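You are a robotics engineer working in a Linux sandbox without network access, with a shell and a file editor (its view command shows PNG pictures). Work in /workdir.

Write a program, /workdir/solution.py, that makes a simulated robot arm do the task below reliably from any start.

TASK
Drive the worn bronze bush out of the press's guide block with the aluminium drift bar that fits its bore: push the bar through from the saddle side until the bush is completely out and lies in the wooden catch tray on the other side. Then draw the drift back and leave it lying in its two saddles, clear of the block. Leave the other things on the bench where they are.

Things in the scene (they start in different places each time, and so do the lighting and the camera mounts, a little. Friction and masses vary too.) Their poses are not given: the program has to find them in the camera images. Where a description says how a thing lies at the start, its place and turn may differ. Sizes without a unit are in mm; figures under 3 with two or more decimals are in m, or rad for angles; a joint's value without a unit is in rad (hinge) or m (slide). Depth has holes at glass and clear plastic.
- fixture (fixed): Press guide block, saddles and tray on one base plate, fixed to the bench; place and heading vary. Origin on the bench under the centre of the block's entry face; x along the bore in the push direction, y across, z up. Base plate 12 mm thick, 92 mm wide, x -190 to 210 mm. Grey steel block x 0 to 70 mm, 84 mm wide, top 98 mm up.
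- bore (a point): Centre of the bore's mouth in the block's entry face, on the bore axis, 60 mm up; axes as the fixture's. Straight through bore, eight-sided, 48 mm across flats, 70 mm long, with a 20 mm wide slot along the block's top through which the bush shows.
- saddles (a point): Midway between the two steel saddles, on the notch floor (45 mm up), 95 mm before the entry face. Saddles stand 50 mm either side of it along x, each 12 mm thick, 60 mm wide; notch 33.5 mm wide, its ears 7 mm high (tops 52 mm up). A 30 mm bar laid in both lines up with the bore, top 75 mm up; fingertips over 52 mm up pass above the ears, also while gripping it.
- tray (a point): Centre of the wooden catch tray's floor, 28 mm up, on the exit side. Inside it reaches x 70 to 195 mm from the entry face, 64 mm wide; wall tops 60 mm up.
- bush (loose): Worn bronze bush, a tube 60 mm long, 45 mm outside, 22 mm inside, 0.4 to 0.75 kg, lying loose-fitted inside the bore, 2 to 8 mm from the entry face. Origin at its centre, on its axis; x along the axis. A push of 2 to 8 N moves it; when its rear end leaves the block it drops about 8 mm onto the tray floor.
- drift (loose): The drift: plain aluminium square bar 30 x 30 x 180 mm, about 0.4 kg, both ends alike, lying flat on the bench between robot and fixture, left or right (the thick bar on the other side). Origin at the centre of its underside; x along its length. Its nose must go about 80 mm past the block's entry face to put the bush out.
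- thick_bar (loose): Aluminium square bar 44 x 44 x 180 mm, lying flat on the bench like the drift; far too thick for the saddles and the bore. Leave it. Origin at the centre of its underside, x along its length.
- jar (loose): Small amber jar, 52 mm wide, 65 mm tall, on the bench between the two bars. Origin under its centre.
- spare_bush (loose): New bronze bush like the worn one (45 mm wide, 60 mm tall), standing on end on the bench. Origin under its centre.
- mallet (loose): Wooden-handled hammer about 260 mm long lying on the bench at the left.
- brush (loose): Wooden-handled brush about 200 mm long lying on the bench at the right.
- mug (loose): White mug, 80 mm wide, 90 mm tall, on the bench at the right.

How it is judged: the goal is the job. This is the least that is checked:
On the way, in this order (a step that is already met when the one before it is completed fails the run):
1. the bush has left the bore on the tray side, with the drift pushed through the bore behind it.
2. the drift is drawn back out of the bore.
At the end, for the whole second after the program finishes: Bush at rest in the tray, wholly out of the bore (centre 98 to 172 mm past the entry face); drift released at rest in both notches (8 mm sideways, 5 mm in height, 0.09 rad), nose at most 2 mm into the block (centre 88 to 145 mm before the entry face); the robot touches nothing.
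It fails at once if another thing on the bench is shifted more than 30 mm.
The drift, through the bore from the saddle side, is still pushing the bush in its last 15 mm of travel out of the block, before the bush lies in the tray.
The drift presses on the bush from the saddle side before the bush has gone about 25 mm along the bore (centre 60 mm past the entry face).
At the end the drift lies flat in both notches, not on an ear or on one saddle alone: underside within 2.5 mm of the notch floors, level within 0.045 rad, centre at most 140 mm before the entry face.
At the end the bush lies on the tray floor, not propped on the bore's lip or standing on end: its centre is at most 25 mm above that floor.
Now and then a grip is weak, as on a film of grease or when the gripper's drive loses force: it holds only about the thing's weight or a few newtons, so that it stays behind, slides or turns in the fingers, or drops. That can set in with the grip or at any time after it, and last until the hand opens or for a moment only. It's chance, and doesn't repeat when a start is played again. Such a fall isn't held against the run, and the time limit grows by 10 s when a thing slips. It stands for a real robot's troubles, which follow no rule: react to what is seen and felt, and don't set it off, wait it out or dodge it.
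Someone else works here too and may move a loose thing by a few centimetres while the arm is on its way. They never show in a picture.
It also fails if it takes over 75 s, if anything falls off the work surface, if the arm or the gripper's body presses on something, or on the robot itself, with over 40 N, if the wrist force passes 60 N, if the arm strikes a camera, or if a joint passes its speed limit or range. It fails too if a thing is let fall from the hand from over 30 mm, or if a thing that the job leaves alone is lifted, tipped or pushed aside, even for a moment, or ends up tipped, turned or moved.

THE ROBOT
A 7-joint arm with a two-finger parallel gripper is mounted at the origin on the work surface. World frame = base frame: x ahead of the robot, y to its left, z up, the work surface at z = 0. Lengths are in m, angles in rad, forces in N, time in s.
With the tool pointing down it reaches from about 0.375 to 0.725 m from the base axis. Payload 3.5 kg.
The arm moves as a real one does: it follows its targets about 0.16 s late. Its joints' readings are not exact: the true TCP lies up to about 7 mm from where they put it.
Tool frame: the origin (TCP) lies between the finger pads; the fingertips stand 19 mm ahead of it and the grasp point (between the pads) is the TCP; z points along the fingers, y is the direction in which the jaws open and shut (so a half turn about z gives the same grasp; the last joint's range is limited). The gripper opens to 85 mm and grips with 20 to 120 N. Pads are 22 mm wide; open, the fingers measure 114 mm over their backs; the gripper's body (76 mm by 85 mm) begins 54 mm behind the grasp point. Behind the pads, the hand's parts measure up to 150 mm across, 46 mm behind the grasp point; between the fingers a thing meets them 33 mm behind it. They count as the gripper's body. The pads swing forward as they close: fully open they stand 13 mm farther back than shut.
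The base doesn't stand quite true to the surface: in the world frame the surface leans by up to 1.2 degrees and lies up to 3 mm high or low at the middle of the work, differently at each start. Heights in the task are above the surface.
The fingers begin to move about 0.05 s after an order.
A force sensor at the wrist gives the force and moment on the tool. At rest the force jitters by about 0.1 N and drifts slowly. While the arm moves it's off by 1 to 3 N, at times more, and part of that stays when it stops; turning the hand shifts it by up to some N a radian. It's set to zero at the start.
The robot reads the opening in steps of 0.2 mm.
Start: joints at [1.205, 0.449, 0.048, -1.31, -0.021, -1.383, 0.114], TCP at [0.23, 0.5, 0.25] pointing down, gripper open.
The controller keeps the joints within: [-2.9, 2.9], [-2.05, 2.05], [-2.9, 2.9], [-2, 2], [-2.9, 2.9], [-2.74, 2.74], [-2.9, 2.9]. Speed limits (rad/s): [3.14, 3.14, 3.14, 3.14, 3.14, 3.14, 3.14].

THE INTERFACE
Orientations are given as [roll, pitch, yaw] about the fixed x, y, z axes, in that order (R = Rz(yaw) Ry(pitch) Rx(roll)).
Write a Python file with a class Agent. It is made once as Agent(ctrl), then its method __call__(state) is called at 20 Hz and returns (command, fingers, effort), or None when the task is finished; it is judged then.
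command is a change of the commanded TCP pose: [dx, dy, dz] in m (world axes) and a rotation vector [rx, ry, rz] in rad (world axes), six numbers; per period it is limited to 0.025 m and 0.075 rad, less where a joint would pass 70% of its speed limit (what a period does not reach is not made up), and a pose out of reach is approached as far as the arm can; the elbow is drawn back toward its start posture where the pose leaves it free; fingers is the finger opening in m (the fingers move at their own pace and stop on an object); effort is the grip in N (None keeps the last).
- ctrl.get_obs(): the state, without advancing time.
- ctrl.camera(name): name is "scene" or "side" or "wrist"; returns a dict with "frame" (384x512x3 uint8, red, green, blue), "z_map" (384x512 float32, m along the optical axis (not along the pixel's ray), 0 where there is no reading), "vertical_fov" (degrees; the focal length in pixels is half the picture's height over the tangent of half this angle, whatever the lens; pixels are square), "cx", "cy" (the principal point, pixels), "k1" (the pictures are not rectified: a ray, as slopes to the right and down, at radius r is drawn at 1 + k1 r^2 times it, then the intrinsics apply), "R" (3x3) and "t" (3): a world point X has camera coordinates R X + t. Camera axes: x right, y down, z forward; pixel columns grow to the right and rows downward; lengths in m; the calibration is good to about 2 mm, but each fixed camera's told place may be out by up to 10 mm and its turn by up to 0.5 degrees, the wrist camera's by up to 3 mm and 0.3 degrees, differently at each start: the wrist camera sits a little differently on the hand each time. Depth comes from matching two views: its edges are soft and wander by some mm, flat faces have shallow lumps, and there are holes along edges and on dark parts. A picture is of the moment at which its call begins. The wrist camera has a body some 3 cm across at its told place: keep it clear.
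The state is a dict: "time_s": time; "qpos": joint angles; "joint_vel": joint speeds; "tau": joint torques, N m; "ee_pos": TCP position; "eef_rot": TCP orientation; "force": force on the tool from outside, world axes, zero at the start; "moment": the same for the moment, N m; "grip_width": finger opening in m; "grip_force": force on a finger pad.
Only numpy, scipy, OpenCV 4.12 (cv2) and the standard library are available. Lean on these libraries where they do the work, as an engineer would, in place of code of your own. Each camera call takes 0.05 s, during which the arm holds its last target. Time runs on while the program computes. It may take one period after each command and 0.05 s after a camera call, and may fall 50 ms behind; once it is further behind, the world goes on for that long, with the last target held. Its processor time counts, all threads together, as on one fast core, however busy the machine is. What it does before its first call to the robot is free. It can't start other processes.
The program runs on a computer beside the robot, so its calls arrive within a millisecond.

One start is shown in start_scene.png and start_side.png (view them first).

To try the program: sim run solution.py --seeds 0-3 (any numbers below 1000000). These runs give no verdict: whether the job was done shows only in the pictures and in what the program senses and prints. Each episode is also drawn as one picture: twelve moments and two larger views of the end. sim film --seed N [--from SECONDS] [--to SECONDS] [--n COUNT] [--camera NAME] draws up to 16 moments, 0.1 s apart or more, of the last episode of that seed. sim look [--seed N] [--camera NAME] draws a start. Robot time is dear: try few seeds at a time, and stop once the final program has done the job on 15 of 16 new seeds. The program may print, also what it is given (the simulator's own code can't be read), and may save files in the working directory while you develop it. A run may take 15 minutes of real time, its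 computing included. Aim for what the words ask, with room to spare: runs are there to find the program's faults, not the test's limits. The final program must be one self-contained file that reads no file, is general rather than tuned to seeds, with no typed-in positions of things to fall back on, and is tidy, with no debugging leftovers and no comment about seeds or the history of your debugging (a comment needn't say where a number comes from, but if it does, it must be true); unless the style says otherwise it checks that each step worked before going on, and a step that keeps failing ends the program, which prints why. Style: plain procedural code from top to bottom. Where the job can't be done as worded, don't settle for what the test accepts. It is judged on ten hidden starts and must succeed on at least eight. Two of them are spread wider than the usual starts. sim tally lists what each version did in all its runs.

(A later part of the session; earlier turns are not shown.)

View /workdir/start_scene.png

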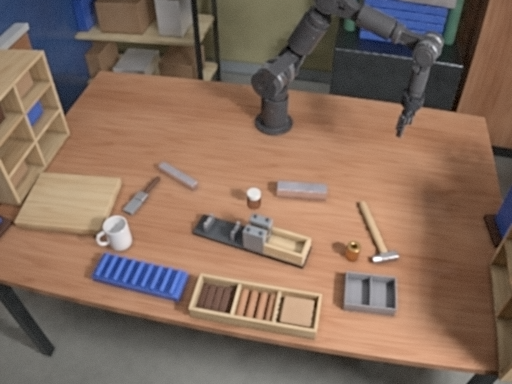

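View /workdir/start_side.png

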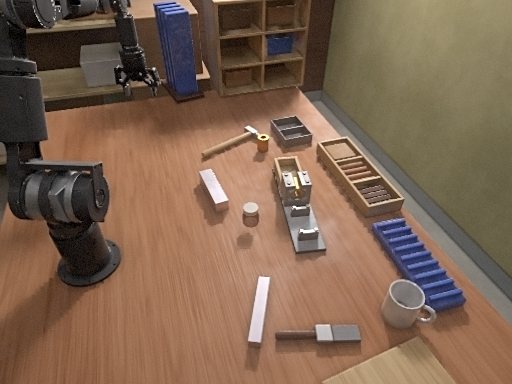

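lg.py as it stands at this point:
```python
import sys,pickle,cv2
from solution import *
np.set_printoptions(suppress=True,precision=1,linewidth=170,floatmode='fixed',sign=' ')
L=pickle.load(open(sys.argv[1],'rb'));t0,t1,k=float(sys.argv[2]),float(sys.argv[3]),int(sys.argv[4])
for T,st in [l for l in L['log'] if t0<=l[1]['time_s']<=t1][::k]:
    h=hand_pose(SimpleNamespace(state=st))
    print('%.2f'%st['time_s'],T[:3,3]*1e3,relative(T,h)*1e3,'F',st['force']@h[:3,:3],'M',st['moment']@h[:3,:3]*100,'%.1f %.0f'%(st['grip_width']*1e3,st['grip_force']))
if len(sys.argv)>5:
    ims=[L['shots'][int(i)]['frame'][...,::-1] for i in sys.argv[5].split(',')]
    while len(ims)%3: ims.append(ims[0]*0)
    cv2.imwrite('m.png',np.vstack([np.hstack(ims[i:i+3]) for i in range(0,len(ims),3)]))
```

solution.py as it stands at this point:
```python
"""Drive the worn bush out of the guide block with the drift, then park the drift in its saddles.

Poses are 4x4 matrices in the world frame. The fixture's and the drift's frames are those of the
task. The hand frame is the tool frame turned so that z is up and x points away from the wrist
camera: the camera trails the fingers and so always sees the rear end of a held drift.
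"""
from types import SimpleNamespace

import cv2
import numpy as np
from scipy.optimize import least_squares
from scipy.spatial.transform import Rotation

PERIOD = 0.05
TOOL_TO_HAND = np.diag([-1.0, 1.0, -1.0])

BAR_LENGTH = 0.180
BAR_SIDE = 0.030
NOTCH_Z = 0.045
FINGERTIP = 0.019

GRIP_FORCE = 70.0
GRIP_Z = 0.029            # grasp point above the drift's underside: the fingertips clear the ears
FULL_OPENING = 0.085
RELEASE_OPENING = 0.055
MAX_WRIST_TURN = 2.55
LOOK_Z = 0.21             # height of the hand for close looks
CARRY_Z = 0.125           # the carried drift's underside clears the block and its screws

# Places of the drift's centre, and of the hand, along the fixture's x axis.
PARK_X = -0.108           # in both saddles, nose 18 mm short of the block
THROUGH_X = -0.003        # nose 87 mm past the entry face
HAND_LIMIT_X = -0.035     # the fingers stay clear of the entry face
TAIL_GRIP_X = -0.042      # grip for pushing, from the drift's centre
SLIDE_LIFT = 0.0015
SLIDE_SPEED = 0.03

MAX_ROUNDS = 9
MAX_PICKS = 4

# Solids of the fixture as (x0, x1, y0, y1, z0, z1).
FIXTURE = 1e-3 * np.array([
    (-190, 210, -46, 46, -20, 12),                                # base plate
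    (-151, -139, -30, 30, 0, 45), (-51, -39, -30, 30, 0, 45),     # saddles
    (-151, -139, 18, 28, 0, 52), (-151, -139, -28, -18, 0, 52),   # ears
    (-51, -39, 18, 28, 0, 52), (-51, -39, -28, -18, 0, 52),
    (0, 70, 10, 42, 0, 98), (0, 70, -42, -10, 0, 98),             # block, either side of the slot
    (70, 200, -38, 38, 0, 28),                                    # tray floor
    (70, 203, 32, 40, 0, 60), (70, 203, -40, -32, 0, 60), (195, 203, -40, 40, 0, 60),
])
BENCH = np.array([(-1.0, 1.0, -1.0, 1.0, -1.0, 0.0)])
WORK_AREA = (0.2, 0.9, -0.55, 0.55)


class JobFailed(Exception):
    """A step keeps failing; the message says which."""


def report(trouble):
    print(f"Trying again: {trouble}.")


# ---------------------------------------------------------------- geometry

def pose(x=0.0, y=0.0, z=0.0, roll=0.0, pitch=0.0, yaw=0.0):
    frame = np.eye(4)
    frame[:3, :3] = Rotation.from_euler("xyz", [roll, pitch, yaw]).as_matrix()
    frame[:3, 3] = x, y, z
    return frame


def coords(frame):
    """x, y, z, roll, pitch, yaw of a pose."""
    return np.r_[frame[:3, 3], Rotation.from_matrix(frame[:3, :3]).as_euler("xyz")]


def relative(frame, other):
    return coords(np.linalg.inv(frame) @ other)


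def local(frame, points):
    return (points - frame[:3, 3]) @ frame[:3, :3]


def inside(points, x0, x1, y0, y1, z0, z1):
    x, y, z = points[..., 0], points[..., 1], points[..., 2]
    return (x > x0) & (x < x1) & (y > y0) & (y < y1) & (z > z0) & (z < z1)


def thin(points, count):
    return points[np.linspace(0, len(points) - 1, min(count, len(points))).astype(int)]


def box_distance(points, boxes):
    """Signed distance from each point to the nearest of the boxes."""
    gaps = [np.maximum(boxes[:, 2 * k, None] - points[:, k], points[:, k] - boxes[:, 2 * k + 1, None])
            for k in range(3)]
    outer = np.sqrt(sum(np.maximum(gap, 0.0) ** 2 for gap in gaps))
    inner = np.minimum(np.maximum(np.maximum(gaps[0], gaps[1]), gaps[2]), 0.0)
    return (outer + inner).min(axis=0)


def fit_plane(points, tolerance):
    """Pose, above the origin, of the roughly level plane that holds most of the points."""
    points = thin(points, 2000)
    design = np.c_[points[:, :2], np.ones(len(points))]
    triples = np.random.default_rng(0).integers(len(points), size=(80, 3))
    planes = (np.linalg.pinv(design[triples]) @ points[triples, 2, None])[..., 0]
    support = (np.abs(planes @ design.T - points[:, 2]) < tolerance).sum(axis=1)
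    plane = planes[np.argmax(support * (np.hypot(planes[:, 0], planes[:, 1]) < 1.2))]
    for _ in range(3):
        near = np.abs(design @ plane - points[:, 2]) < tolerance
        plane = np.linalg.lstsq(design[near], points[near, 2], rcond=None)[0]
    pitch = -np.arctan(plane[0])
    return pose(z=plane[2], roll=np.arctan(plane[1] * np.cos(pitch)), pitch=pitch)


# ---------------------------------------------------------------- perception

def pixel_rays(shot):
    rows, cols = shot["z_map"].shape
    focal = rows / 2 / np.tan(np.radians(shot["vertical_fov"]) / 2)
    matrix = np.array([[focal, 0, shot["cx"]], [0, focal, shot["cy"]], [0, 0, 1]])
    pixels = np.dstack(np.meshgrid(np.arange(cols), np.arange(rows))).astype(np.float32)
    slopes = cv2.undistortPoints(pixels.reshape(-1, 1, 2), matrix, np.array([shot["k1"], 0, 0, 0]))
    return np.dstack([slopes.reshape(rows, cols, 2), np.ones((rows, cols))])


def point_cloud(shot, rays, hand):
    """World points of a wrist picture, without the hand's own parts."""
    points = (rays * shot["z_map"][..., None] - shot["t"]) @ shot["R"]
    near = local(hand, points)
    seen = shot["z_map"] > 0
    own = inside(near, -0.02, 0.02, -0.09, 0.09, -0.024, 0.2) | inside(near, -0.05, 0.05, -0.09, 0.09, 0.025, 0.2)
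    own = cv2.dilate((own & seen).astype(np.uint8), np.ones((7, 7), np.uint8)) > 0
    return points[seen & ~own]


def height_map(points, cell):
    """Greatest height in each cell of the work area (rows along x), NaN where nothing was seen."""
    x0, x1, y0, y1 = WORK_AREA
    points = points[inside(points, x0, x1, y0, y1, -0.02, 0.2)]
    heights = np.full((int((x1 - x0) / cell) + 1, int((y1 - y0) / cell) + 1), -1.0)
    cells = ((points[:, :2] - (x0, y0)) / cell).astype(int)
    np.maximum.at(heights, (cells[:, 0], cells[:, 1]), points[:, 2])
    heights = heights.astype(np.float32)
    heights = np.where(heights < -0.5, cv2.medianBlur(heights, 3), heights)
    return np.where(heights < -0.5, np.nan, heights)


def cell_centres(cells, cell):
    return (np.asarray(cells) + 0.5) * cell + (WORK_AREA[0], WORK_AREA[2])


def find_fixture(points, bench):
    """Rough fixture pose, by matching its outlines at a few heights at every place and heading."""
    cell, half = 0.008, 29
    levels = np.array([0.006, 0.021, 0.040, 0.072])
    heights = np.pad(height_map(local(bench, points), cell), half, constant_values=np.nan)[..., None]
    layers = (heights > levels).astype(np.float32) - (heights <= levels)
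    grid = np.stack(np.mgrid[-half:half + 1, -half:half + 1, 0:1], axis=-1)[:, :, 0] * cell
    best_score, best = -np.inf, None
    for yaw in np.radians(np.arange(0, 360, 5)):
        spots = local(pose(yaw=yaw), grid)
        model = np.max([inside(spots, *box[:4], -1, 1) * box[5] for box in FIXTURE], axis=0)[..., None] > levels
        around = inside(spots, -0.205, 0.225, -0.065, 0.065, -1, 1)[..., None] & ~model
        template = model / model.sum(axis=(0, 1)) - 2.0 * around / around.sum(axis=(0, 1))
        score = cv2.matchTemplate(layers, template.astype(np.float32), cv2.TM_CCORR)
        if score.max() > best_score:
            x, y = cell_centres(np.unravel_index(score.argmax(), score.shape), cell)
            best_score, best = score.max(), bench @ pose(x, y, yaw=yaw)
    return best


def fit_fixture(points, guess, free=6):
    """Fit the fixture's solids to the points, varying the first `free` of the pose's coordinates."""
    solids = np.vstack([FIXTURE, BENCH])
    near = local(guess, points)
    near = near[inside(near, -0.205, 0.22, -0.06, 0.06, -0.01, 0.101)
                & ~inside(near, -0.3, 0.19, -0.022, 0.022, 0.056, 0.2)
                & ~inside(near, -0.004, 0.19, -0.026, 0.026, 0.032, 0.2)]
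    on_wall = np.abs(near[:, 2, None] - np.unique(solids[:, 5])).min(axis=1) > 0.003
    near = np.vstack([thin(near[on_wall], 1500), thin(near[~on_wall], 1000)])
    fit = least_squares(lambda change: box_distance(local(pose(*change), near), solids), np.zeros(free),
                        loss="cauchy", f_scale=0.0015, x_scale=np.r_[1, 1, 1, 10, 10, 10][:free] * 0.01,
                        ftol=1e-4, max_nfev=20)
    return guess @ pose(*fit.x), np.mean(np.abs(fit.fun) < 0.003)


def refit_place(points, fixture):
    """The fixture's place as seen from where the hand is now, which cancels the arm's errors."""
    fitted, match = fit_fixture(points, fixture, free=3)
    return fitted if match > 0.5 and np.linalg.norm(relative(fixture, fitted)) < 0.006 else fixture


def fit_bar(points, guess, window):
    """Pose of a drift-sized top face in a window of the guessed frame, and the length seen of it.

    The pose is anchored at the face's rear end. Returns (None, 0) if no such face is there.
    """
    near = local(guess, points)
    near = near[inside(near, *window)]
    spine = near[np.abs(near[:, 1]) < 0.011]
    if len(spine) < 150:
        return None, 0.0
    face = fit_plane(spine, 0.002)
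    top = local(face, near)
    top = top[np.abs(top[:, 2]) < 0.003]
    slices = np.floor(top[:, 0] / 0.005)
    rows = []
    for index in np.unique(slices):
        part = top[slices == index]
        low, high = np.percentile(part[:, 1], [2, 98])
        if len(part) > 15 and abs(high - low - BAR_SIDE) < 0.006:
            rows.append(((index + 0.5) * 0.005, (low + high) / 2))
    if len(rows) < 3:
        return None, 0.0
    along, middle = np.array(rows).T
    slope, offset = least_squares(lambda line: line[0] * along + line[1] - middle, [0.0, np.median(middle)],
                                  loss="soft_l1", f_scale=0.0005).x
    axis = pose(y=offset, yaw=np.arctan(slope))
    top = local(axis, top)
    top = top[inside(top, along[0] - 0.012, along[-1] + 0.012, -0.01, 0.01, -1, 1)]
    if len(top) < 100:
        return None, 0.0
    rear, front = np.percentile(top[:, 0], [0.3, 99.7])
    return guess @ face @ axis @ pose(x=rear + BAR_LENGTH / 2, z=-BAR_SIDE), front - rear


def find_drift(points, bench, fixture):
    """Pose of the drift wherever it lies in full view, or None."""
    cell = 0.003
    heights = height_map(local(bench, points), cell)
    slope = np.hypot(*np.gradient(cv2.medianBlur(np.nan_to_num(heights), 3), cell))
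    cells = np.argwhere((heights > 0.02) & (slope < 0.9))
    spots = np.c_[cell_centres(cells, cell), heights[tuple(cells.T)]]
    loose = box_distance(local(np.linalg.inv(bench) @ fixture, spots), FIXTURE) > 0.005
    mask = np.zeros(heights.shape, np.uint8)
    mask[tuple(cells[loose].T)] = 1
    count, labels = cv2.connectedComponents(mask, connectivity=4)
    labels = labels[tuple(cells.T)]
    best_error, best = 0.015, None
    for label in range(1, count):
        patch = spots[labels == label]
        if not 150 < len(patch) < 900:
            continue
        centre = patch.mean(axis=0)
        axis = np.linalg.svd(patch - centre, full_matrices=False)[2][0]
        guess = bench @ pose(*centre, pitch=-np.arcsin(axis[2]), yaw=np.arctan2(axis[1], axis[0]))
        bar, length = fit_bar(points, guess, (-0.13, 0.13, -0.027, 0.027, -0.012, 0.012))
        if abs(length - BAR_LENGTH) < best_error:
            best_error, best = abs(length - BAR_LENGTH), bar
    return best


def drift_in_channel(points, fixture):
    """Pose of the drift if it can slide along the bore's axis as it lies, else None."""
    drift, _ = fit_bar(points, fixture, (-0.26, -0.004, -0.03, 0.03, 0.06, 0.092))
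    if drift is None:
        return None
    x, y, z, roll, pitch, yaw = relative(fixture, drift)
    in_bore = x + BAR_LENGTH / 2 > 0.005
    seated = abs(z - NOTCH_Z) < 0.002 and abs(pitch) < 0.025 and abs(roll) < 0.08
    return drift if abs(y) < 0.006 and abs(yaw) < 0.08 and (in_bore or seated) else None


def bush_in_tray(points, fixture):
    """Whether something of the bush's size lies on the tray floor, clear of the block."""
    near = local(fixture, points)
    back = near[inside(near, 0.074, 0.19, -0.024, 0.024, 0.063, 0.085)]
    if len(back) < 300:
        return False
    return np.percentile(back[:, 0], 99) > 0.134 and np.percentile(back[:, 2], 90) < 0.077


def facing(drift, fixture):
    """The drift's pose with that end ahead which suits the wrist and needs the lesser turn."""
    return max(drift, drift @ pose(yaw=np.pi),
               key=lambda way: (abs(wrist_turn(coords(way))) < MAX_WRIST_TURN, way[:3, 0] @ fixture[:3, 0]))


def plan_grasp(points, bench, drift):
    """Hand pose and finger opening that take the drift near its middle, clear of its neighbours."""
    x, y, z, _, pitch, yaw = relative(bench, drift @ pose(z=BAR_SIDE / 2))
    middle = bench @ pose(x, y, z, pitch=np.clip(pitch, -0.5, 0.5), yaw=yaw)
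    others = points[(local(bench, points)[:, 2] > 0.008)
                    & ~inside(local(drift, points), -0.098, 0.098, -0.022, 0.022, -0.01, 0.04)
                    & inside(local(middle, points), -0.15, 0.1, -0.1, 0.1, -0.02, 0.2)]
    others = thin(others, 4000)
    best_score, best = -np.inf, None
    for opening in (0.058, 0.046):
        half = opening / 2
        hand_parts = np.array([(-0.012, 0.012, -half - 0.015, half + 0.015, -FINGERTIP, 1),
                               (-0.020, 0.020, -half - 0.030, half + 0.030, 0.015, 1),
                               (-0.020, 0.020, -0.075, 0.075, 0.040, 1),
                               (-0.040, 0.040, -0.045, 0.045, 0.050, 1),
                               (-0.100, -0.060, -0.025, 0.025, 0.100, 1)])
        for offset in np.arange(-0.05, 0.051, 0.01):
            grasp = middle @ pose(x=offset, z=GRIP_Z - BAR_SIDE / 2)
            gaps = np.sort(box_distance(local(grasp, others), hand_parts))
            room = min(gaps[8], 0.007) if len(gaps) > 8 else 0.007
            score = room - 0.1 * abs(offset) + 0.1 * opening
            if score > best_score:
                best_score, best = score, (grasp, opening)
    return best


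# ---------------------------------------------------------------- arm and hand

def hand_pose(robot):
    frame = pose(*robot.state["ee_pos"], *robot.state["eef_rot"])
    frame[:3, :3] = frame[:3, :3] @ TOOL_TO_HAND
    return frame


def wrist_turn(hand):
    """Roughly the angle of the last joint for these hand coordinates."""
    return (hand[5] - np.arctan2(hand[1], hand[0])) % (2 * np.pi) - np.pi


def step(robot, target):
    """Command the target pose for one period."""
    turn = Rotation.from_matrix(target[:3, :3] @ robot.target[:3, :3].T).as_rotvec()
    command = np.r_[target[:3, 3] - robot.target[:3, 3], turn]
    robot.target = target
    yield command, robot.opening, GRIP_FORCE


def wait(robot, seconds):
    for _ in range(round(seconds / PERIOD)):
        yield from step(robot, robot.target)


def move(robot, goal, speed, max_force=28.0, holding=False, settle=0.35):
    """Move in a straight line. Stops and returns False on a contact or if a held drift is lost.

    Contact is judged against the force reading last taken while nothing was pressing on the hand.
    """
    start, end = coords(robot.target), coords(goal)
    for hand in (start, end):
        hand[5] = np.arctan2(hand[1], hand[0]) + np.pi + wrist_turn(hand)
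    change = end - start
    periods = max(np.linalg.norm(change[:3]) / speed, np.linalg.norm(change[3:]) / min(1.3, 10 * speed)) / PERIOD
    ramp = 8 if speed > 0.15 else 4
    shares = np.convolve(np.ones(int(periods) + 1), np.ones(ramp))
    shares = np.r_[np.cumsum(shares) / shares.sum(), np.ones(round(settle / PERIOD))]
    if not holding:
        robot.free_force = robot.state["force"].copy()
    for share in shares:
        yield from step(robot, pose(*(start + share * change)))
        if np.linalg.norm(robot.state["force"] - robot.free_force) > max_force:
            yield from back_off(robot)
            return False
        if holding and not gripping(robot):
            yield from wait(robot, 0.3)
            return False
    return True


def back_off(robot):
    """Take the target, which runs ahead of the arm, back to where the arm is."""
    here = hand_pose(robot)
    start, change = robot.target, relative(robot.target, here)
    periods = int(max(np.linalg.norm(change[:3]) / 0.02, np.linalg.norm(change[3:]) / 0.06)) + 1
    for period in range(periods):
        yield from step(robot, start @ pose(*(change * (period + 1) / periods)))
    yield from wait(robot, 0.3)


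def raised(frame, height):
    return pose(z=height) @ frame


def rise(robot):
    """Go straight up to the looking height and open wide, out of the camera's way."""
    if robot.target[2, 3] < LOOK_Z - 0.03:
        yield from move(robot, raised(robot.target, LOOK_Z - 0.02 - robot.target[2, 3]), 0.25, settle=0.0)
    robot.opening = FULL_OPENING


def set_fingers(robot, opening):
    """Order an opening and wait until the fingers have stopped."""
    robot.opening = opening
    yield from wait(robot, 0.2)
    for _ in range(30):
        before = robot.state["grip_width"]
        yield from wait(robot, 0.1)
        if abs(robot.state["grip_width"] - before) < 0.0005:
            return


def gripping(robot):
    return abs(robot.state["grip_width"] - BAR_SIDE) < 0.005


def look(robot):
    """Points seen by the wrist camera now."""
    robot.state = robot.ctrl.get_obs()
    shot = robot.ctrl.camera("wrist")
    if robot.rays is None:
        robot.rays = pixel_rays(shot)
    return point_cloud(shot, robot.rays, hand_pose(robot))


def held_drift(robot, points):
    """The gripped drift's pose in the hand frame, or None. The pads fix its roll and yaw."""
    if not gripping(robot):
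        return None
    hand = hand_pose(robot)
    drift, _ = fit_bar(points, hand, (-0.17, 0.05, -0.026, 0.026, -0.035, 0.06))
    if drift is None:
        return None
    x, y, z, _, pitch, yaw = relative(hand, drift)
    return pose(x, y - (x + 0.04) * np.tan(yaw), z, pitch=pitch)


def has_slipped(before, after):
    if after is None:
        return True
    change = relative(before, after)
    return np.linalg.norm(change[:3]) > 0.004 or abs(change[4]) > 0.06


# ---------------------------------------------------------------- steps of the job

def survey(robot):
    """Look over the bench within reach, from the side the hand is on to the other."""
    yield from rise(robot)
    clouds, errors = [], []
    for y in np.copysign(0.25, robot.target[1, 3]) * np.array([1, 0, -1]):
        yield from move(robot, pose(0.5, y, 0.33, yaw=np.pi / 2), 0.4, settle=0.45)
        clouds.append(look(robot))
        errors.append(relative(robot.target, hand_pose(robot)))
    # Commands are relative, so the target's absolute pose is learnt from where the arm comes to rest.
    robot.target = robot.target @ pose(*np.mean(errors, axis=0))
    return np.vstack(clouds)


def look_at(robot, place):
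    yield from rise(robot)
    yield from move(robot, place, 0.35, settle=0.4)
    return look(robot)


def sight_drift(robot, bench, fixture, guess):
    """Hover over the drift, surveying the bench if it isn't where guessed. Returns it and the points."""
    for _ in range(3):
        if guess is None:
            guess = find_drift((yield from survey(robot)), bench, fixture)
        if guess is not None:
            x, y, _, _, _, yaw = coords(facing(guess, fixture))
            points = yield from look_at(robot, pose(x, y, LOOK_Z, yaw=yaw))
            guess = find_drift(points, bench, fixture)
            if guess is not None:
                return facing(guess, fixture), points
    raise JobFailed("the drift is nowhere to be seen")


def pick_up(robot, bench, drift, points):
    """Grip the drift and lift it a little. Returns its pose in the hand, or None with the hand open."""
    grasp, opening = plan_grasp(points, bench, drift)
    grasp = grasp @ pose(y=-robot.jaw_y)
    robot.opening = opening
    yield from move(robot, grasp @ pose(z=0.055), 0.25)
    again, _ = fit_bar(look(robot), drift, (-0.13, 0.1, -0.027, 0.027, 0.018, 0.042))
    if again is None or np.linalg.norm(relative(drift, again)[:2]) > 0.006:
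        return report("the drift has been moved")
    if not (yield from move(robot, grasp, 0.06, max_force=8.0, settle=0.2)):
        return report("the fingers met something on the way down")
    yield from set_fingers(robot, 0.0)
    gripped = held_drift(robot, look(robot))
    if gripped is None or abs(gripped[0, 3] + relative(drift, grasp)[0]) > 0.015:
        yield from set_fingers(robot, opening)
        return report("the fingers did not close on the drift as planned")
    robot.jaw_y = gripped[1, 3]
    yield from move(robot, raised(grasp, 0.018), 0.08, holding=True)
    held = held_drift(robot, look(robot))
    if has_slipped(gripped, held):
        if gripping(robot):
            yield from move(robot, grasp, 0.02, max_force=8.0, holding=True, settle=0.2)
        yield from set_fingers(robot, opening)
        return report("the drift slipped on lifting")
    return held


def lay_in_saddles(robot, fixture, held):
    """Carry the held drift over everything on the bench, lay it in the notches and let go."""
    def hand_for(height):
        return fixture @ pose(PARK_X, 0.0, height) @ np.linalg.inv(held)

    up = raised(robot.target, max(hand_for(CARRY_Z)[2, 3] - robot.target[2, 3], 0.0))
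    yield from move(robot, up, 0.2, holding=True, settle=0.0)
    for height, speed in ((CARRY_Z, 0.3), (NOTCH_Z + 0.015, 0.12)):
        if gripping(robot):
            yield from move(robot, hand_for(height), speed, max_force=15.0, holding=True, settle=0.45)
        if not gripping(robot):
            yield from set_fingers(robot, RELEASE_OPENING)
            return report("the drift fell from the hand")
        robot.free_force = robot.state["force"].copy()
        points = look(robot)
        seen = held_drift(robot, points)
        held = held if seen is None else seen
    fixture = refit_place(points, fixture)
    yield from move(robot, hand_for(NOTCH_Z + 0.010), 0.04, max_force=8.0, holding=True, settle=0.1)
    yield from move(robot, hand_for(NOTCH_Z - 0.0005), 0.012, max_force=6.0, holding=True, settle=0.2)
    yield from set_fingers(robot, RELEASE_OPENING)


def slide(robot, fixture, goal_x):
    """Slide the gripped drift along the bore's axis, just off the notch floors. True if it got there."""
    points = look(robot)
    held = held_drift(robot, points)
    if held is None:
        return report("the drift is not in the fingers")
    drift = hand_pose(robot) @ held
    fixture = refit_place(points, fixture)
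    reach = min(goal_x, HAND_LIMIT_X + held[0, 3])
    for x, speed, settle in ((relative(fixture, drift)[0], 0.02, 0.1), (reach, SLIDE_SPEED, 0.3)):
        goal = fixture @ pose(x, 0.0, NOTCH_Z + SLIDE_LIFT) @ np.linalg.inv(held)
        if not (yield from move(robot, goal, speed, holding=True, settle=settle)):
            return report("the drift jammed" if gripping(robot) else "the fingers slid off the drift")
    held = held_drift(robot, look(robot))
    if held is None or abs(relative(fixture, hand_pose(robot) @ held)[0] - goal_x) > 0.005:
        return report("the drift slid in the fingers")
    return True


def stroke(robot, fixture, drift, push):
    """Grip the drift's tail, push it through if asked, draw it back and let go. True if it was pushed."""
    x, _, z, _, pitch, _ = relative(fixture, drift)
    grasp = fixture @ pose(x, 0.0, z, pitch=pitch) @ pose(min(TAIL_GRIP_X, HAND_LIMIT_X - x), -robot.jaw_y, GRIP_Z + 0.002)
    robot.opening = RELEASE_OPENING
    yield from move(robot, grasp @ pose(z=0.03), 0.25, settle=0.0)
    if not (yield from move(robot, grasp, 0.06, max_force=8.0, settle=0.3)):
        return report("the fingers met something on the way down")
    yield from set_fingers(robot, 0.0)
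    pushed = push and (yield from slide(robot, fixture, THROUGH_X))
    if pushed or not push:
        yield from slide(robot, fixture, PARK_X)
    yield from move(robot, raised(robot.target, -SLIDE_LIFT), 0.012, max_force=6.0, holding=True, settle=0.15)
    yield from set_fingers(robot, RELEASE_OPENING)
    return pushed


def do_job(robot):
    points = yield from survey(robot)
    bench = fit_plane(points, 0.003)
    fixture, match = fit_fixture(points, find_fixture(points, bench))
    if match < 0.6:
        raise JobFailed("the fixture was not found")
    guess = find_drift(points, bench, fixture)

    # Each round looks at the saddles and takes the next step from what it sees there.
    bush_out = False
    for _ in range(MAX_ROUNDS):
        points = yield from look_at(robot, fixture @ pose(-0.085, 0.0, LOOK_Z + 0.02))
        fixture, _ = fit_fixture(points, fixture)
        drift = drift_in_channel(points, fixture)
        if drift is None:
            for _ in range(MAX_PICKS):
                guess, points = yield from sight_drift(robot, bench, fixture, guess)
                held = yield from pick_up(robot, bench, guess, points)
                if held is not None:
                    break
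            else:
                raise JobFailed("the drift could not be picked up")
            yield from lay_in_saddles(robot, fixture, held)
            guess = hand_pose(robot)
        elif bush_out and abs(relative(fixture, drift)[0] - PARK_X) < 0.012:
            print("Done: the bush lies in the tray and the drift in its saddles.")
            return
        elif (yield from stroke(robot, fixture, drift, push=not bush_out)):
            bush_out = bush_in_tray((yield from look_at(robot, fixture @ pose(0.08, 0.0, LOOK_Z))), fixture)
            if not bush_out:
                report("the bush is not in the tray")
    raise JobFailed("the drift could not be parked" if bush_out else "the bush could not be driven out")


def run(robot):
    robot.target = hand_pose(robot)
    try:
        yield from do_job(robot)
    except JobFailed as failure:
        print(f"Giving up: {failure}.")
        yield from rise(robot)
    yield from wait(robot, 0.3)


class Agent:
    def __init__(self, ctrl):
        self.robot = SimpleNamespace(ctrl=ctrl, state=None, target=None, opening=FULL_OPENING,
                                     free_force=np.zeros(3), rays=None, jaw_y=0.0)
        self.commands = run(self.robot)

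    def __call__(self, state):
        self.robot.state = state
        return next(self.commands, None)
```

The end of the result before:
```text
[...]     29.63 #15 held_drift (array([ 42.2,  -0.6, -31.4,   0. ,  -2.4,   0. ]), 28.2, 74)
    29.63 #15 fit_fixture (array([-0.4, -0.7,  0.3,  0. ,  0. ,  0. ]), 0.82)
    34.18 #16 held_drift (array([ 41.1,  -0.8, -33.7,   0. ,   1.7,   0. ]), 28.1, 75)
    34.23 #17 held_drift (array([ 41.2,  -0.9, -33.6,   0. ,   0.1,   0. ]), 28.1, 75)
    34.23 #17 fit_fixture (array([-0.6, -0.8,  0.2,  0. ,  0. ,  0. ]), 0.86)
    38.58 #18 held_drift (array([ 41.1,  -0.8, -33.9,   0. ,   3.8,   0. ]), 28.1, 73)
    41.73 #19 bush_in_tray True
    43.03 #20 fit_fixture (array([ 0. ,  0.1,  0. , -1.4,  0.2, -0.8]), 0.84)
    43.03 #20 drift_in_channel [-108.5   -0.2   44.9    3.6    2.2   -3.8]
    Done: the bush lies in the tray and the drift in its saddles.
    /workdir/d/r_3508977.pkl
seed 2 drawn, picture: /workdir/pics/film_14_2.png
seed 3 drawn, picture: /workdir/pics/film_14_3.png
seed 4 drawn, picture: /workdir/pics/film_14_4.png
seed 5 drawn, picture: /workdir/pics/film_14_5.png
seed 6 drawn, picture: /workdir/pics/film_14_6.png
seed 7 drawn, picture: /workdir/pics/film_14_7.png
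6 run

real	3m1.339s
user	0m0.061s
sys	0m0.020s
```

```bash
cd /workdir; cat > t2.py <<'E'
import sys,pickle
from solution import *
np.set_printoptions(suppress=True,precision=1,linewidth=170)
for n in '3289467 3296163 3418047 3424653 3417617 3415970 3491378'.split():
    L=pickle.load(open(f'd/r_{n}.pkl','rb'));S=L['shots'];rays=pixel_rays(S[0])
    H=[hand_pose(SimpleNamespace(state=s['st'])) for s in S];P=[point_cloud(s,rays,h) for s,h in zip(S,H)]
    F=H[10]@pose(.085,0,-.23)
    for _ in range(2):F,_=fit_fixture(P[10],F)
    y=[relative(H[i],fit_bar(P[i],H[i],(-0.17, 0.05, -0.026, 0.026, -0.035, 0.06))[0])[5]*1e3 for i in(6,7,8,9,11,12,14)]
    f=[relative(F,fit_fixture(P[i],F)[0])[5]*1e3 for i in (8,9,11,12,14)]
    lat=[(st['force']-S[10]['st']['force'])@F[:3,1] for T,st in L['log'] if st['time_s']>S[9]['st']['time_s']]
    print(n,'held yaw',np.array(y),'fixture yaw',np.array(f),'lat F',np.round([min(lat),max(lat)],1))
E
python3 t2.py; python3 lg.py d/r_3508977.pkl 11.4 14.6 2
```

```text
3289467 held yaw [ 1.1  1.6  3.4  2.4  1.5 -0.4  1.2] fixture yaw [-1.3  1.5 -1.2  3.7 -0.7] lat F [-0.7  1.6]
3296163 held yaw [ -6.2  -6.3  -4.5  -6.  -13.  -16.  -12.3] fixture yaw [ 2.6  2.4  0.  -0.8 -4.6] lat F [-0.6  2.5]
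3418047 held yaw [-5.  -6.3 -6.1 -4.9 -7.1 -6.9 -6.8] fixture yaw [-0.8  5.7  8.6  1.8  5.7] lat F [-1.3  2. ]
3424653 held yaw [-0.1 -1.4 -1.3  0.1 -0.7 -0.5 -2.7] fixture yaw [-3.   0.  -0.6 -1.1 -2.2] lat F [-0.9  1.5]
3417617 held yaw [-0.2  0.4  1.2  0.7  2.8 -1.9 -0.4] fixture yaw [-4.2  3.5  1.1  2.1 -2.1] lat F [-1.8  0.3]
3415970 held yaw [-1.5 -1.6 -1.8 -1.6 -6.8 -4.2 -4.4] fixture yaw [-2.7  0.1 -1.7  1.6  0.4] lat F [-1.   1.7]
3491378 held yaw [-1.9 -2.1 -2.5 -2.3  0.8 -3.   2. ] fixture yaw [-1.3  1.   3.5  1.9  3.4] lat F [-1.5  0.9]
11.43 [ 464.7 -162.9   31.4] [-1.7  0.8  1.1  0.5  0.1 -3.5] F [-1.3  0.5 -0.4] M [ 1.9  4.0 -1.0] 58.0 0
11.53 [ 464.7 -162.9   31.4] [-1.7  0.7  0.5  0.2  0.2 -3.5] F [-1.0  0.3 -0.1] M [ 1.1  3.4 -1.5] 58.0 0
11.63 [ 464.7 -162.9   31.4] [-1.7  0.6  0.3  0.0  0.2 -3.5] F [-1.3  0.2 -0.1] M [ 1.5  4.3 -0.7] 44.9 0
11.73 [ 464.7 -162.9   31.4] [-1.9  0.1  0.3 -1.6  0.9 -3.1] F [-2.6 -5.0  5.0] M [ 92.7 -12.8   1.2] 29.8 7
11.83 [ 464.7 -162.9   31.4] [-1.9  0.1  0.6 -1.3  0.7 -3.3] F [ 0.0 -0.1 15.5] M [ -0.4 -12.3  -0.6] 28.4 74
11.98 [ 464.7 -162.9   32.3] [-1.9  0.1 -0.5 -1.5  0.7 -3.1] F [-0.5  0.2  5.1] M [ 3.6 -2.0  2.0] 28.4 73
12.08 [ 464.7 -162.9   36.8] [-1.9  0.2 -5.1 -1.6  0.6 -3.3] F [-1.0  0.2 -2.1] M [ 1.9  7.1  0.2] 29.2 34
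12.18 [ 464.7 -162.9   44.0] [ -1.4   1.8 -11.1   2.8  -1.2  -5.2] F [-0.9  0.4 -3.1] M [-3.3  6.7 -2.3] 29.2 31
12.28 [ 464.7 -162.9   48.5] [ -0.8   2.5 -10.1   4.4  -2.7  -6.2] F [-0.0  0.4 -2.7] M [-0.2  0.7 -0.5] 27.9 76
12.38 [ 464.7 -162.9   49.4] [-1.0  1.5 -5.1  2.1 -2.0 -5.2] F [-0.4  1.2 -3.2] M [ 2.7  4.9 -1.8] 27.9 76
12.48 [ 464.7 -162.9   49.4] [-1.3  0.8 -1.8  0.2 -1.2 -4.6] F [-0.5  1.0 -3.4] M [ 2.3  5.3 -0.9] 27.9 76
12.58 [ 464.7 -162.9   49.4] [-1.5  0.9 -0.7  0.4 -0.9 -4.6] F [-0.5  1.0 -3.8] M [ 3.9  3.9 -1.5] 27.9 76
12.68 [ 464.7 -162.9   49.4] [-1.6  0.9 -0.3  0.4 -0.5 -4.3] F [-0.0  0.5 -3.6] M [ 2.9  3.9  0.7] 27.9 76
12.83 [ 464.7 -162.9   48.6] [-1.6  0.7  0.7  0.3 -0.1 -4.0] F [-0.3  0.5 -3.5] M [ 1.4  3.8 -0.3] 27.9 76
12.93 [ 464.7 -162.9   47.0] [-1.6  0.7  2.3  0.4 -0.1 -3.9] F [-0.2  0.6 -3.6] M [ 2.0  3.1 -0.5] 27.9 76
13.03 [ 464.7 -162.9   45.1] [-1.7  0.4  4.2 -0.7  0.3 -3.9] F [ 0.1  0.8 -3.5] M [ 4.8  3.6 -1.7] 27.9 76
13.13 [ 464.7 -162.9   43.2] [-2.0 -0.5  5.1 -3.1  1.3 -3.7] F [-0.5  0.9 -3.0] M [ 2.7  3.8 -0.5] 27.9 76
13.23 [ 464.7 -162.9   41.3] [-2.3 -0.9  4.8 -3.9  2.0 -3.5] F [-0.4  0.6 -3.6] M [ 0.6  3.1 -0.3] 27.9 76
13.33 [ 464.7 -162.9   39.4] [-2.1 -0.2  4.2 -2.0  1.7 -3.5] F [-0.9  0.8 -3.6] M [ 3.9  4.7 -1.7] 27.9 76
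13.43 [ 464.7 -162.9   37.5] [-2.1  0.2  3.7 -0.9  1.6 -3.4] F [-1.0  0.6 -3.5] M [ 1.8  3.7 -2.2] 27.9 76
13.53 [ 464.7 -162.9   35.6] [-2.0  0.5  3.5 -0.3  1.6 -3.2] F [-1.0  0.6 -3.5] M [ 3.1  4.7 -1.4] 27.9 76
13.63 [ 464.7 -162.9   33.7] [-1.8  0.5  3.8  0.2  1.3 -2.8] F [  0.4   0.3  12.2] M [ -4.5 -25.2  -1.0] 27.9 78
13.73 [ 464.3 -164.8   37.5] [-0.0  0.0 -0.1  0.3 -0.2 -0.0] F [ 3.0 -0.6 21.0] M [-20.3 -73.5  -1.0] 27.9 79
13.83 [ 464.3 -164.8   37.5] [-0.1  0.1 -0.1  0.5 -0.4 -0.1] F [ 3.6 -1.0 17.2] M [-29.5 -85.6  -1.1] 27.9 78
13.93 [ 464.3 -164.8   37.5] [-0.3  0.2 -0.0  0.5 -0.4 -0.3] F [ 3.4 -0.9 15.6] M [-28.9 -82.5  -1.0] 27.9 78
14.03 [ 464.3 -164.8   37.5] [-0.4  0.2 -0.0  0.6 -0.4 -0.5] F [ 3.4 -1.0 15.2] M [-29.3 -80.6  -1.9] 27.9 78
14.13 [ 464.3 -164.8   37.5] [-1.0  0.5 -0.3  0.5 -0.2 -1.6] F [-0.7  0.8 -1.0] M [ 2.8  0.0 -0.5] 41.1 0
14.23 [ 464.3 -164.8   37.5] [-1.3  0.6 -0.2  0.5 -0.2 -2.3] F [-1.0  0.9  0.3] M [ 1.7  3.5 -2.2] 56.1 0
14.33 [ 464.3 -164.8   37.5] [-1.5  0.7 -0.3  0.5 -0.2 -3.0] F [-0.9  1.0  0.0] M [ 3.4  3.9 -2.0] 58.0 0
14.43 [ 464.3 -164.8   38.9] [-1.5  0.8 -1.7  0.7 -0.3 -3.4] F [-1.0  1.1 -0.0] M [ 3.0  2.3 -1.6] 58.0 0
14.53 [ 464.3 -164.8   46.3] [-1.5  1.5 -8.8  2.7 -0.9 -3.5] F [-0.8  0.9 -0.7] M [ 2.8  2.3 -2.1] 58.0 0
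```

```bash
cd /workdir; python3 - <<'E'
s=open('solution.py').read()
def rep(a,b):
    global s
    assert s.count(a)>=1,a
    s=s.replace(a,b)
rep('''    return abs(robot.state["grip_width"] - BAR_SIDE) < 0.005''','''    return abs(robot.state["grip_width"] - BAR_SIDE) < 0.013''')
rep('''    if gripped is None or abs(gripped[0, 3] + relative(drift, grasp)[0]) > 0.015:
''','''    square = abs(robot.state["grip_width"] - BAR_SIDE) < 0.004
    if gripped is None or not square or abs(gripped[0, 3] + relative(drift, grasp)[0]) > 0.015:
''')
rep('''            yield from move(robot, grasp, 0.02, max_force=8.0, holding=True, settle=0.2)
''','''            down = grasp if held is None else grasp @ gripped @ np.linalg.inv(held)
            yield from move(robot, raised(down, 0.001), 0.02, max_force=8.0, holding=True, settle=0.2)
''')
a=s.index('def survey');b=s.index('def sight_drift')
s=s[:a]+'''def survey(robot, half_width, stops):
    """Look over the bench within reach, from the side the hand is on to the other."""
    yield from rise(robot)
    clouds, errors = [], []
    for y in np.copysign(half_width, robot.target[1, 3]) * np.linspace(1, -1, stops):
        yield from move(robot, pose(SURVEY_X, y, SURVEY_Z, yaw=np.pi / 2), 0.4, settle=0.45)
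        clouds.append(look(robot))
        errors.append(relative(robot.target, hand_pose(robot)))
    # Commands are relative, so the target's absolute pose is learnt from where the arm comes to rest.
    robot.target = robot.target @ pose(*np.mean(errors, axis=0))
    return np.vstack(clouds)


def look_from(robot, place):
    yield from rise(robot)
    yield from move(robot, place, 0.35, settle=0.4)
    points = look(robot)
    if np.linalg.norm(relative(robot.target, hand_pose(robot))[:3]) > 0.006:
        # The place may be out of reach: go on from where the arm has got to.
        yield from wait(robot, 0.4)
        robot.target = hand_pose(robot)
    return points


'''+s[b:]
rep("look_at(","look_from(")
rep("(yield from survey(robot))","(yield from survey(robot, 0.36, 4))")
rep("yield from survey(robot)\n","yield from survey(robot, 0.28, 3)\n")
rep("LOOK_Z = 0.21 ","SURVEY_X = 0.5            # the middle of the arm's reach\nSURVEY_Z = 0.35\nLOOK_Z = 0.21 ")
a=s.index('def lay_in_saddles');b=s.index('def slide')
s=s[:a]+'''def lay_in_saddles(robot, fixture, held):
    """Carry the held drift over everything on the bench, lay it in the notches and let go."""
    up = raised(robot.target, max(hand_for(fixture, held, PARK_X, CARRY_Z)[2, 3] - robot.target[2, 3], 0.0))
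    yield from move(robot, up, 0.2, holding=True, settle=0.0)
    for height, speed in ((CARRY_Z, 0.3), (NOTCH_Z + 0.015, 0.12)):
        goal = hand_for(fixture, held, PARK_X, height)
        arrived = gripping(robot) and (yield from move(robot, goal, speed, max_force=15.0, holding=True, settle=0.45))
        if not gripping(robot):
            return report("the drift fell from the hand")
        if arrived:
            robot.free_force = robot.state["force"].copy()
        elif height == CARRY_Z:
            raise JobFailed("the way to the saddles is blocked")
        points = look(robot)
        seen = held_drift(robot, points)
        held = held if seen is None else seen
    fixture = refit_place(points, fixture)
    for height, speed, settle in ((NOTCH_Z + 0.010, 0.04, 0.1), (NOTCH_Z - 0.0005, 0.012, 0.2)):
        goal = hand_for(fixture, held, PARK_X, height)
        yield from move(robot, goal, speed, max_force=6.0, holding=True, settle=settle)
    yield from set_fingers(robot, RELEASE_OPENING)


'''+s[b:]
rep("fixture @ pose(x, 0.0, NOTCH_Z + SLIDE_LIFT) @ np.linalg.inv(held)","hand_for(fixture, held, x, NOTCH_Z + SLIDE_LIFT)")
rep('''def has_slipped''','''def hand_for(fixture, held, x, z):
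    """The hand pose that puts the held drift in line with the bore, at this place and height."""
    return fixture @ pose(x, 0.0, z) @ np.linalg.inv(held)


def has_slipped''')
open('solution.py','w').write(s)
E
cat > inj.py <<'E'

_lay=lay_in_saddles;_st2=step;_D=dict(on=False,done=False,left=0)
def lay_in_saddles(robot,fixture,held):
    _D['on']=not _D['done'];_D['p0']=robot.target[:2,3].copy();_D['p1']=(fixture@pose(PARK_X))[:2,3]
    _D['f']=[.3,.55,.8,.97][int(abs(fixture[0,3])*1e5)%4]
    yield from _lay(robot,fixture,held)
def step(robot,target):
    if _D['on'] and np.linalg.norm(robot.state['ee_pos'][:2]-_D['p0'])>_D['f']*np.linalg.norm(_D['p1']-_D['p0']):
        _D.update(on=False,done=True,left=3);print(_t(),'INJECT drop',_D['f'])
    keep=robot.opening
    if _D['left']: robot.opening=0.036;_D['left']-=1
    yield from _st2(robot,target)
    robot.opening=keep
E
cat solution.py foot.py inj.py > dev_drop.py; time sim run dev_drop.py --seeds 8-11 | grep -v "fit_fixture"
```

```text
seed 8: ran (56.32 s, 0.37 s of it while the program computed)
  peaks (forces smoothed over 0.04 s; joint_speed as a share of its limit): {'wrist_N': 14.9, 'joint_speed': 0.32}; upsets: ['drift was moved 16 mm at 10.2 s']
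  printed:
    6.1 #2 find_drift [ 453.4  203.1    5.     9.     3.6 1531.3]
    8.27 #3 drift_in_channel None
    9.87 #4 find_drift [ 454.3  203.     4.3   16.     2.9 1539.4]
    9.87 #4 plan_grasp (array([ 0. ,  0.1, 29. , -6.3,  0. , -0. ]), 0.058)
    Trying again: the drift has been moved.
    12.82 #6 find_drift [ 463.4  215.8    4.2    5.6    3.2 1536. ]
    12.82 #6 plan_grasp (array([ 0. , -0.1, 29. ,  4.1,  0. ,  0. ]), 0.058)
    15.82 #8 held_drift (array([ -0. ,  -1. , -29.3,   0. ,   0.3,   0. ]), 28.4, 74)
    16.62 #9 held_drift (array([  0.3,  -0.9, -46.4,   0. ,  -1. ,   0. ]), 29.1, 10)
    Trying again: the drift slipped on lifting.
    19.67 #10 find_drift [ 469.1  215.4    4.3    7.8    3.7 1531.6]
    19.67 #10 plan_grasp (array([ 0. , -0. , 29. ,  1.8,  0. ,  0. ]), 0.058)
    22.67 #12 held_drift (array([ -0.2,  -1. , -29.3,   0. ,   0.8,   0. ]), 28.4, 74)
    23.47 #13 held_drift (array([ -0.3,  -1.1, -29.4,   0. ,   1.5,   0. ]), 28.4, 72)
    25.82 INJECT drop 0.97
    Trying again: the drift fell from the hand.
    27.87 #14 drift_in_channel None
    28.77 #15 find_drift [  642.5   -21.3    53.3  -271.8    -3.7 -1483.4]
    28.77 #15 plan_grasp (array([  -0. ,    3.6,   28.5, -262. ,    0. ,   -0. ]), 0.058)
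    31.57 #17 held_drift (array([  3.6,   4.5, -29.4,   0. ,  -1.1,   0. ]), 30.9, 66)
    32.37 #18 held_drift (array([  3.5,   4.7, -29.6,   0. ,   4.5,   0. ]), 30.8, 66)
    33.92 #19 held_drift (array([  3.6,   4.9, -29.5,   0. ,   3.7,   0. ]), 30.8, 66)
    35.12 #20 held_drift (array([  3.5,   4.7, -29.7,   0. ,   4.2,   0. ]), 30.8, 66)
    36.47 #20 back_off [0.2 2.2 3.3]
    38.97 #21 drift_in_channel [-107.6    0.4   44.7   13.3    1.1   -6.9]
    41.32 #22 held_drift (array([ 40.9,  -1.3, -31.6,   0. ,  -1.3,   0. ]), 28.2, 74)
    45.87 #23 held_drift (array([ 40.5,  -1.2, -31.9,   0. ,   4.8,   0. ]), 28.2, 72)
    45.92 #24 held_drift (array([ 40.7,  -1.2, -31.9,   0. ,   5. ,   0. ]), 28.2, 72)
    50.22 #25 held_drift (array([ 40.7,  -1.3, -32. ,   0. ,   5.2,   0. ]), 28.2, 72)
    53.37 #26 bush_in_tray True
    54.67 #27 drift_in_channel [-107.9    1.4   44.8    7.6    0.7   -3.5]
    Done: the bush lies in the tray and the drift in its saddles.
    /workdir/d/r_3702674.pkl
seed 9: ran (55.07 s, 0.57 s of it while the program computed)
  peaks (forces smoothed over 0.04 s; joint_speed as a share of its limit): {'wrist_N': 17.52, 'joint_speed': 0.47}; upsets: ['drift was moved 22 mm at 17.3 s']
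  printed:
    6.1 #2 find_drift [  431.7  -180.5    19.8    -8.6    -6.2 -1346.8]
    8.24 #3 drift_in_channel None
    9.94 #4 find_drift None
    15.74 #8 find_drift [  346.9   251.3     4.     -5.8    -3.3 -1501.6]
    17.42 #9 find_drift [  328.4   242.7     3.5   -17.3    -9.8 -1508.7]
    17.42 #9 plan_grasp (array([ 0. ,  0. , 29. , -2.2,  0. ,  0. ]), 0.058)
    20.42 #11 held_drift (array([  2.7,   1.3, -28.7,   0. ,   3. ,   0. ]), 28.4, 74)
    21.22 #12 held_drift (array([  2.8,   1.4, -28.8,   0. ,   4.2,   0. ]), 28.4, 71)
    23.42 INJECT drop 0.55
    Trying again: the drift fell from the hand.
    25.52 #13 drift_in_channel None
    26.52 #14 find_drift [  574.1    31.1     2.9   -18.8   -11.7 -1473.8]
    26.52 #14 plan_grasp (array([-30. ,   0. ,  29. ,  -3.5,   0. ,  -0. ]), 0.058)
    29.62 #16 held_drift (array([ 30.9,   1.1, -29. ,   0. ,  -0.5,   0. ]), 28.4, 74)
    30.42 #17 held_drift (array([ 31. ,   1.4, -29.2,   0. ,   3.1,   0. ]), 28.4, 72)
    32.72 #18 held_drift (array([ 30.9,   1.2, -29.3,   0. ,   3.5,   0. ]), 28.4, 72)
    33.92 #19 held_drift (array([ 30.9,   1.2, -29.4,   0. ,   3.9,   0. ]), 28.4, 72)
    37.82 #20 drift_in_channel [-106.2    0.2   44.9   -0.3    0.9    0.3]
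    40.17 #21 held_drift (array([ 40.6,   1.3, -31.4,   0. ,  -0.7,   0. ]), 28.2, 74)
    44.57 #22 held_drift (array([ 40.5,   1.4, -31.7,   0. ,   3.9,   0. ]), 28.2, 72)
    44.62 #23 held_drift (array([ 40.6,   1.2, -31.6,   0. ,   2.8,   0. ]), 28.2, 72)
    48.97 #24 held_drift (array([ 40.5,   1.2, -31.8,   0. ,   5.3,   0. ]), 28.2, 72)
    52.12 #25 bush_in_tray True
    53.42 #26 drift_in_channel [-106.4   -0.4   44.9   -5.5    1.6   -7.3]
    Done: the bush lies in the tray and the drift in its saddles.
    /workdir/d/r_3693938.pkl
seed 10: ran (46.92 s, 0.37 s of it while the program computed)
  peaks (forces smoothed over 0.04 s; joint_speed as a share of its limit): {'wrist_N': 15.44, 'joint_speed': 0.32}
  printed:
    6.1 #2 find_drift [  423.9  -219.4     5.2   -21.7     6.9 -1461.7]
    8.07 #3 drift_in_channel None
    9.62 #4 find_drift [  423.5  -221.1     4.2   -14.      6.2 -1474.7]
    9.62 #4 plan_grasp (array([ 0. ,  0.1, 29. , -3.8,  0. , -0. ]), 0.058)
    12.62 #6 held_drift (array([  4.9,  -2.1, -30. ,   0. ,  -2. ,   0. ]), 28.6, 73)
    13.42 #7 held_drift (array([  4.9,  -1.9, -30.2,   0. ,  -1.2,   0. ]), 28.6, 71)
    15.17 INJECT drop 0.55
    Trying again: the drift fell from the hand.
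    17.22 #8 drift_in_channel None
    18.17 #9 find_drift [ 475.7  -86.6    5.1   10.2   -0.7 1376. ]
    18.17 #9 plan_grasp (array([ 0. , -0. , 29. ,  1.9,  0. , -0. ]), 0.058)
    21.47 #11 held_drift (array([  0.6,  -1.9, -30.6,   0. ,  -1.9,   0. ]), 28.4, 73)
    22.27 #12 held_drift (array([  0.6,  -1.8, -30.7,   0. ,  -2. ,   0. ]), 28.4, 71)
    24.52 #13 held_drift (array([  0.9,  -1.9, -30.8,   0. ,  -2.3,   0. ]), 28.4, 71)
    25.72 #14 held_drift (array([  0.6,  -1.9, -30.9,   0. ,  -1.5,   0. ]), 28.4, 71)
    29.52 #15 drift_in_channel [-107.8   -0.7   44.5   -6.4    2.7   -8.5]
    31.87 #16 held_drift (array([ 41.4,  -1.6, -32.2,   0. ,  -2.6,   0. ]), 28.4, 73)
    36.42 #17 held_drift (array([ 41.3,  -1.6, -32.6,   0. ,   2.6,   0. ]), 28.4, 71)
    36.47 #18 held_drift (array([ 41.1,  -1.5, -32.6,   0. ,   2.9,   0. ]), 28.4, 71)
    40.82 #19 held_drift (array([ 41.4,  -1.5, -32.6,   0. ,   3.8,   0. ]), 28.4, 71)
    43.97 #20 bush_in_tray True
    45.27 #21 drift_in_channel [-106.6   -1.5   44.5   -5.1    1.6   -8. ]
    Done: the bush lies in the tray and the drift in its saddles.
    /workdir/d/r_3681470.pkl
seed 11: ran (73.67 s, 0.47 s of it while the program computed)
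  peaks (forces smoothed over 0.04 s; joint_speed as a share of its limit): {'wrist_N': 19.64, 'joint_speed': 0.53}
  printed:
    6.1 #2 find_drift [ 399.1 -216.1    1.4    1.4    7.3 1115. ]
    8.17 #3 drift_in_channel None
    9.67 #4 find_drift [ 399.6 -217.6    0.5   -6.4    2.4 1106.9]
    9.67 #4 plan_grasp (array([ 0. , -0. , 29. ,  0.6,  0. ,  0. ]), 0.058)
    12.72 #6 held_drift (array([ -0.2,   1.1, -29. ,   0. ,   0.8,   0. ]), 28.6, 75)
    13.52 #7 held_drift (array([ -0.2,   1. , -29.1,   0. ,  -0. ,   0. ]), 28.6, 72)
    15.37 INJECT drop 0.8
    Trying again: the drift fell from the hand.
    17.42 #8 drift_in_channel None
    18.32 #9 find_drift None
    24.47 #13 find_drift [553.5   9.4   8.3  74.3  80.9 585.2]
    27.07 #14 find_drift [556.2   6.5   8.8  69.6  79.6 576.1]
    27.07 #14 plan_grasp (array([-50. ,  -1.1,  29. ,  77. ,   0. ,   0. ]), 0.058)
    30.12 #16 held_drift None
    Trying again: the fingers did not close on the drift as planned.
    32.52 #17 find_drift [555.9   7.    8.9  71.3  79.3 585.6]
    32.52 #17 plan_grasp (array([-50. ,  -1.1,  29. ,  78.7,   0. ,   0. ]), 0.058)
    35.57 #19 held_drift None
    Trying again: the fingers did not close on the drift as planned.
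    37.97 #20 find_drift [555.8   7.3   8.9  69.   80.3 591.5]
    37.97 #20 plan_grasp (array([-50. ,  -1.1,  29. ,  76.4,   0. ,   0. ]), 0.058)
    41.02 #22 held_drift None
    Trying again: the fingers did not close on the drift as planned.
    43.42 #23 find_drift [555.7   7.4   8.9  71.9  79.2 599.6]
    43.42 #23 plan_grasp (array([20. , -1.1, 29. , 79.3,  0. ,  0. ]), 0.046)
    46.32 #25 held_drift (array([-13.3,  -0.5, -28.9,   0. ,  -4.2,   0. ]), 28.9, 71)
    47.12 #26 held_drift (array([-13.3,  -0.6, -29.1,   0. ,  -6.4,   0. ]), 28.9, 68)
    50.72 #27 held_drift (array([-13.3,  -0.4, -29.1,   0. ,  -5.4,   0. ]), 28.9, 68)
    51.92 #28 held_drift (array([-13.3,  -0.4, -29. ,   0. ,  -6.1,   0. ]), 28.9, 68)
    53.47 #28 back_off [-0.3  1.2  4.9]
    55.97 #29 drift_in_channel [-113.3    1.5   44.8    5.9    1.1   -5.8]
    58.32 #30 held_drift (array([ 40.4,   1.2, -31.1,   0. ,  -1.9,   0. ]), 28.6, 70)
    63.07 #31 held_drift (array([ 40.2,   1. , -31.5,   0. ,   2.9,   0. ]), 28.4, 69)
    63.12 #32 held_drift (array([ 40.3,   0.9, -31.5,   0. ,   3.5,   0. ]), 28.4, 69)
    67.52 #33 held_drift (array([ 40.1,   1. , -31.5,   0. ,   2.9,   0. ]), 28.4, 69)
    70.72 #34 bush_in_tray True
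    72.02 #35 drift_in_channel [-106.7    0.2   44.8    2.2    2.9   -6.5]
    Done: the bush lies in the tray and the drift in its saddles.
    /workdir/d/r_3723242.pkl
seed 8 drawn, picture: /workdir/pics/film_18_8.png
seed 9 drawn, picture: /workdir/pics/film_18_9.png
seed 10 drawn, picture: /workdir/pics/film_18_10.png
seed 11 drawn, picture: /workdir/pics/film_18_11.png
4 run

real	2m9.085s
user	0m0.036s
sys	0m0.020s
```

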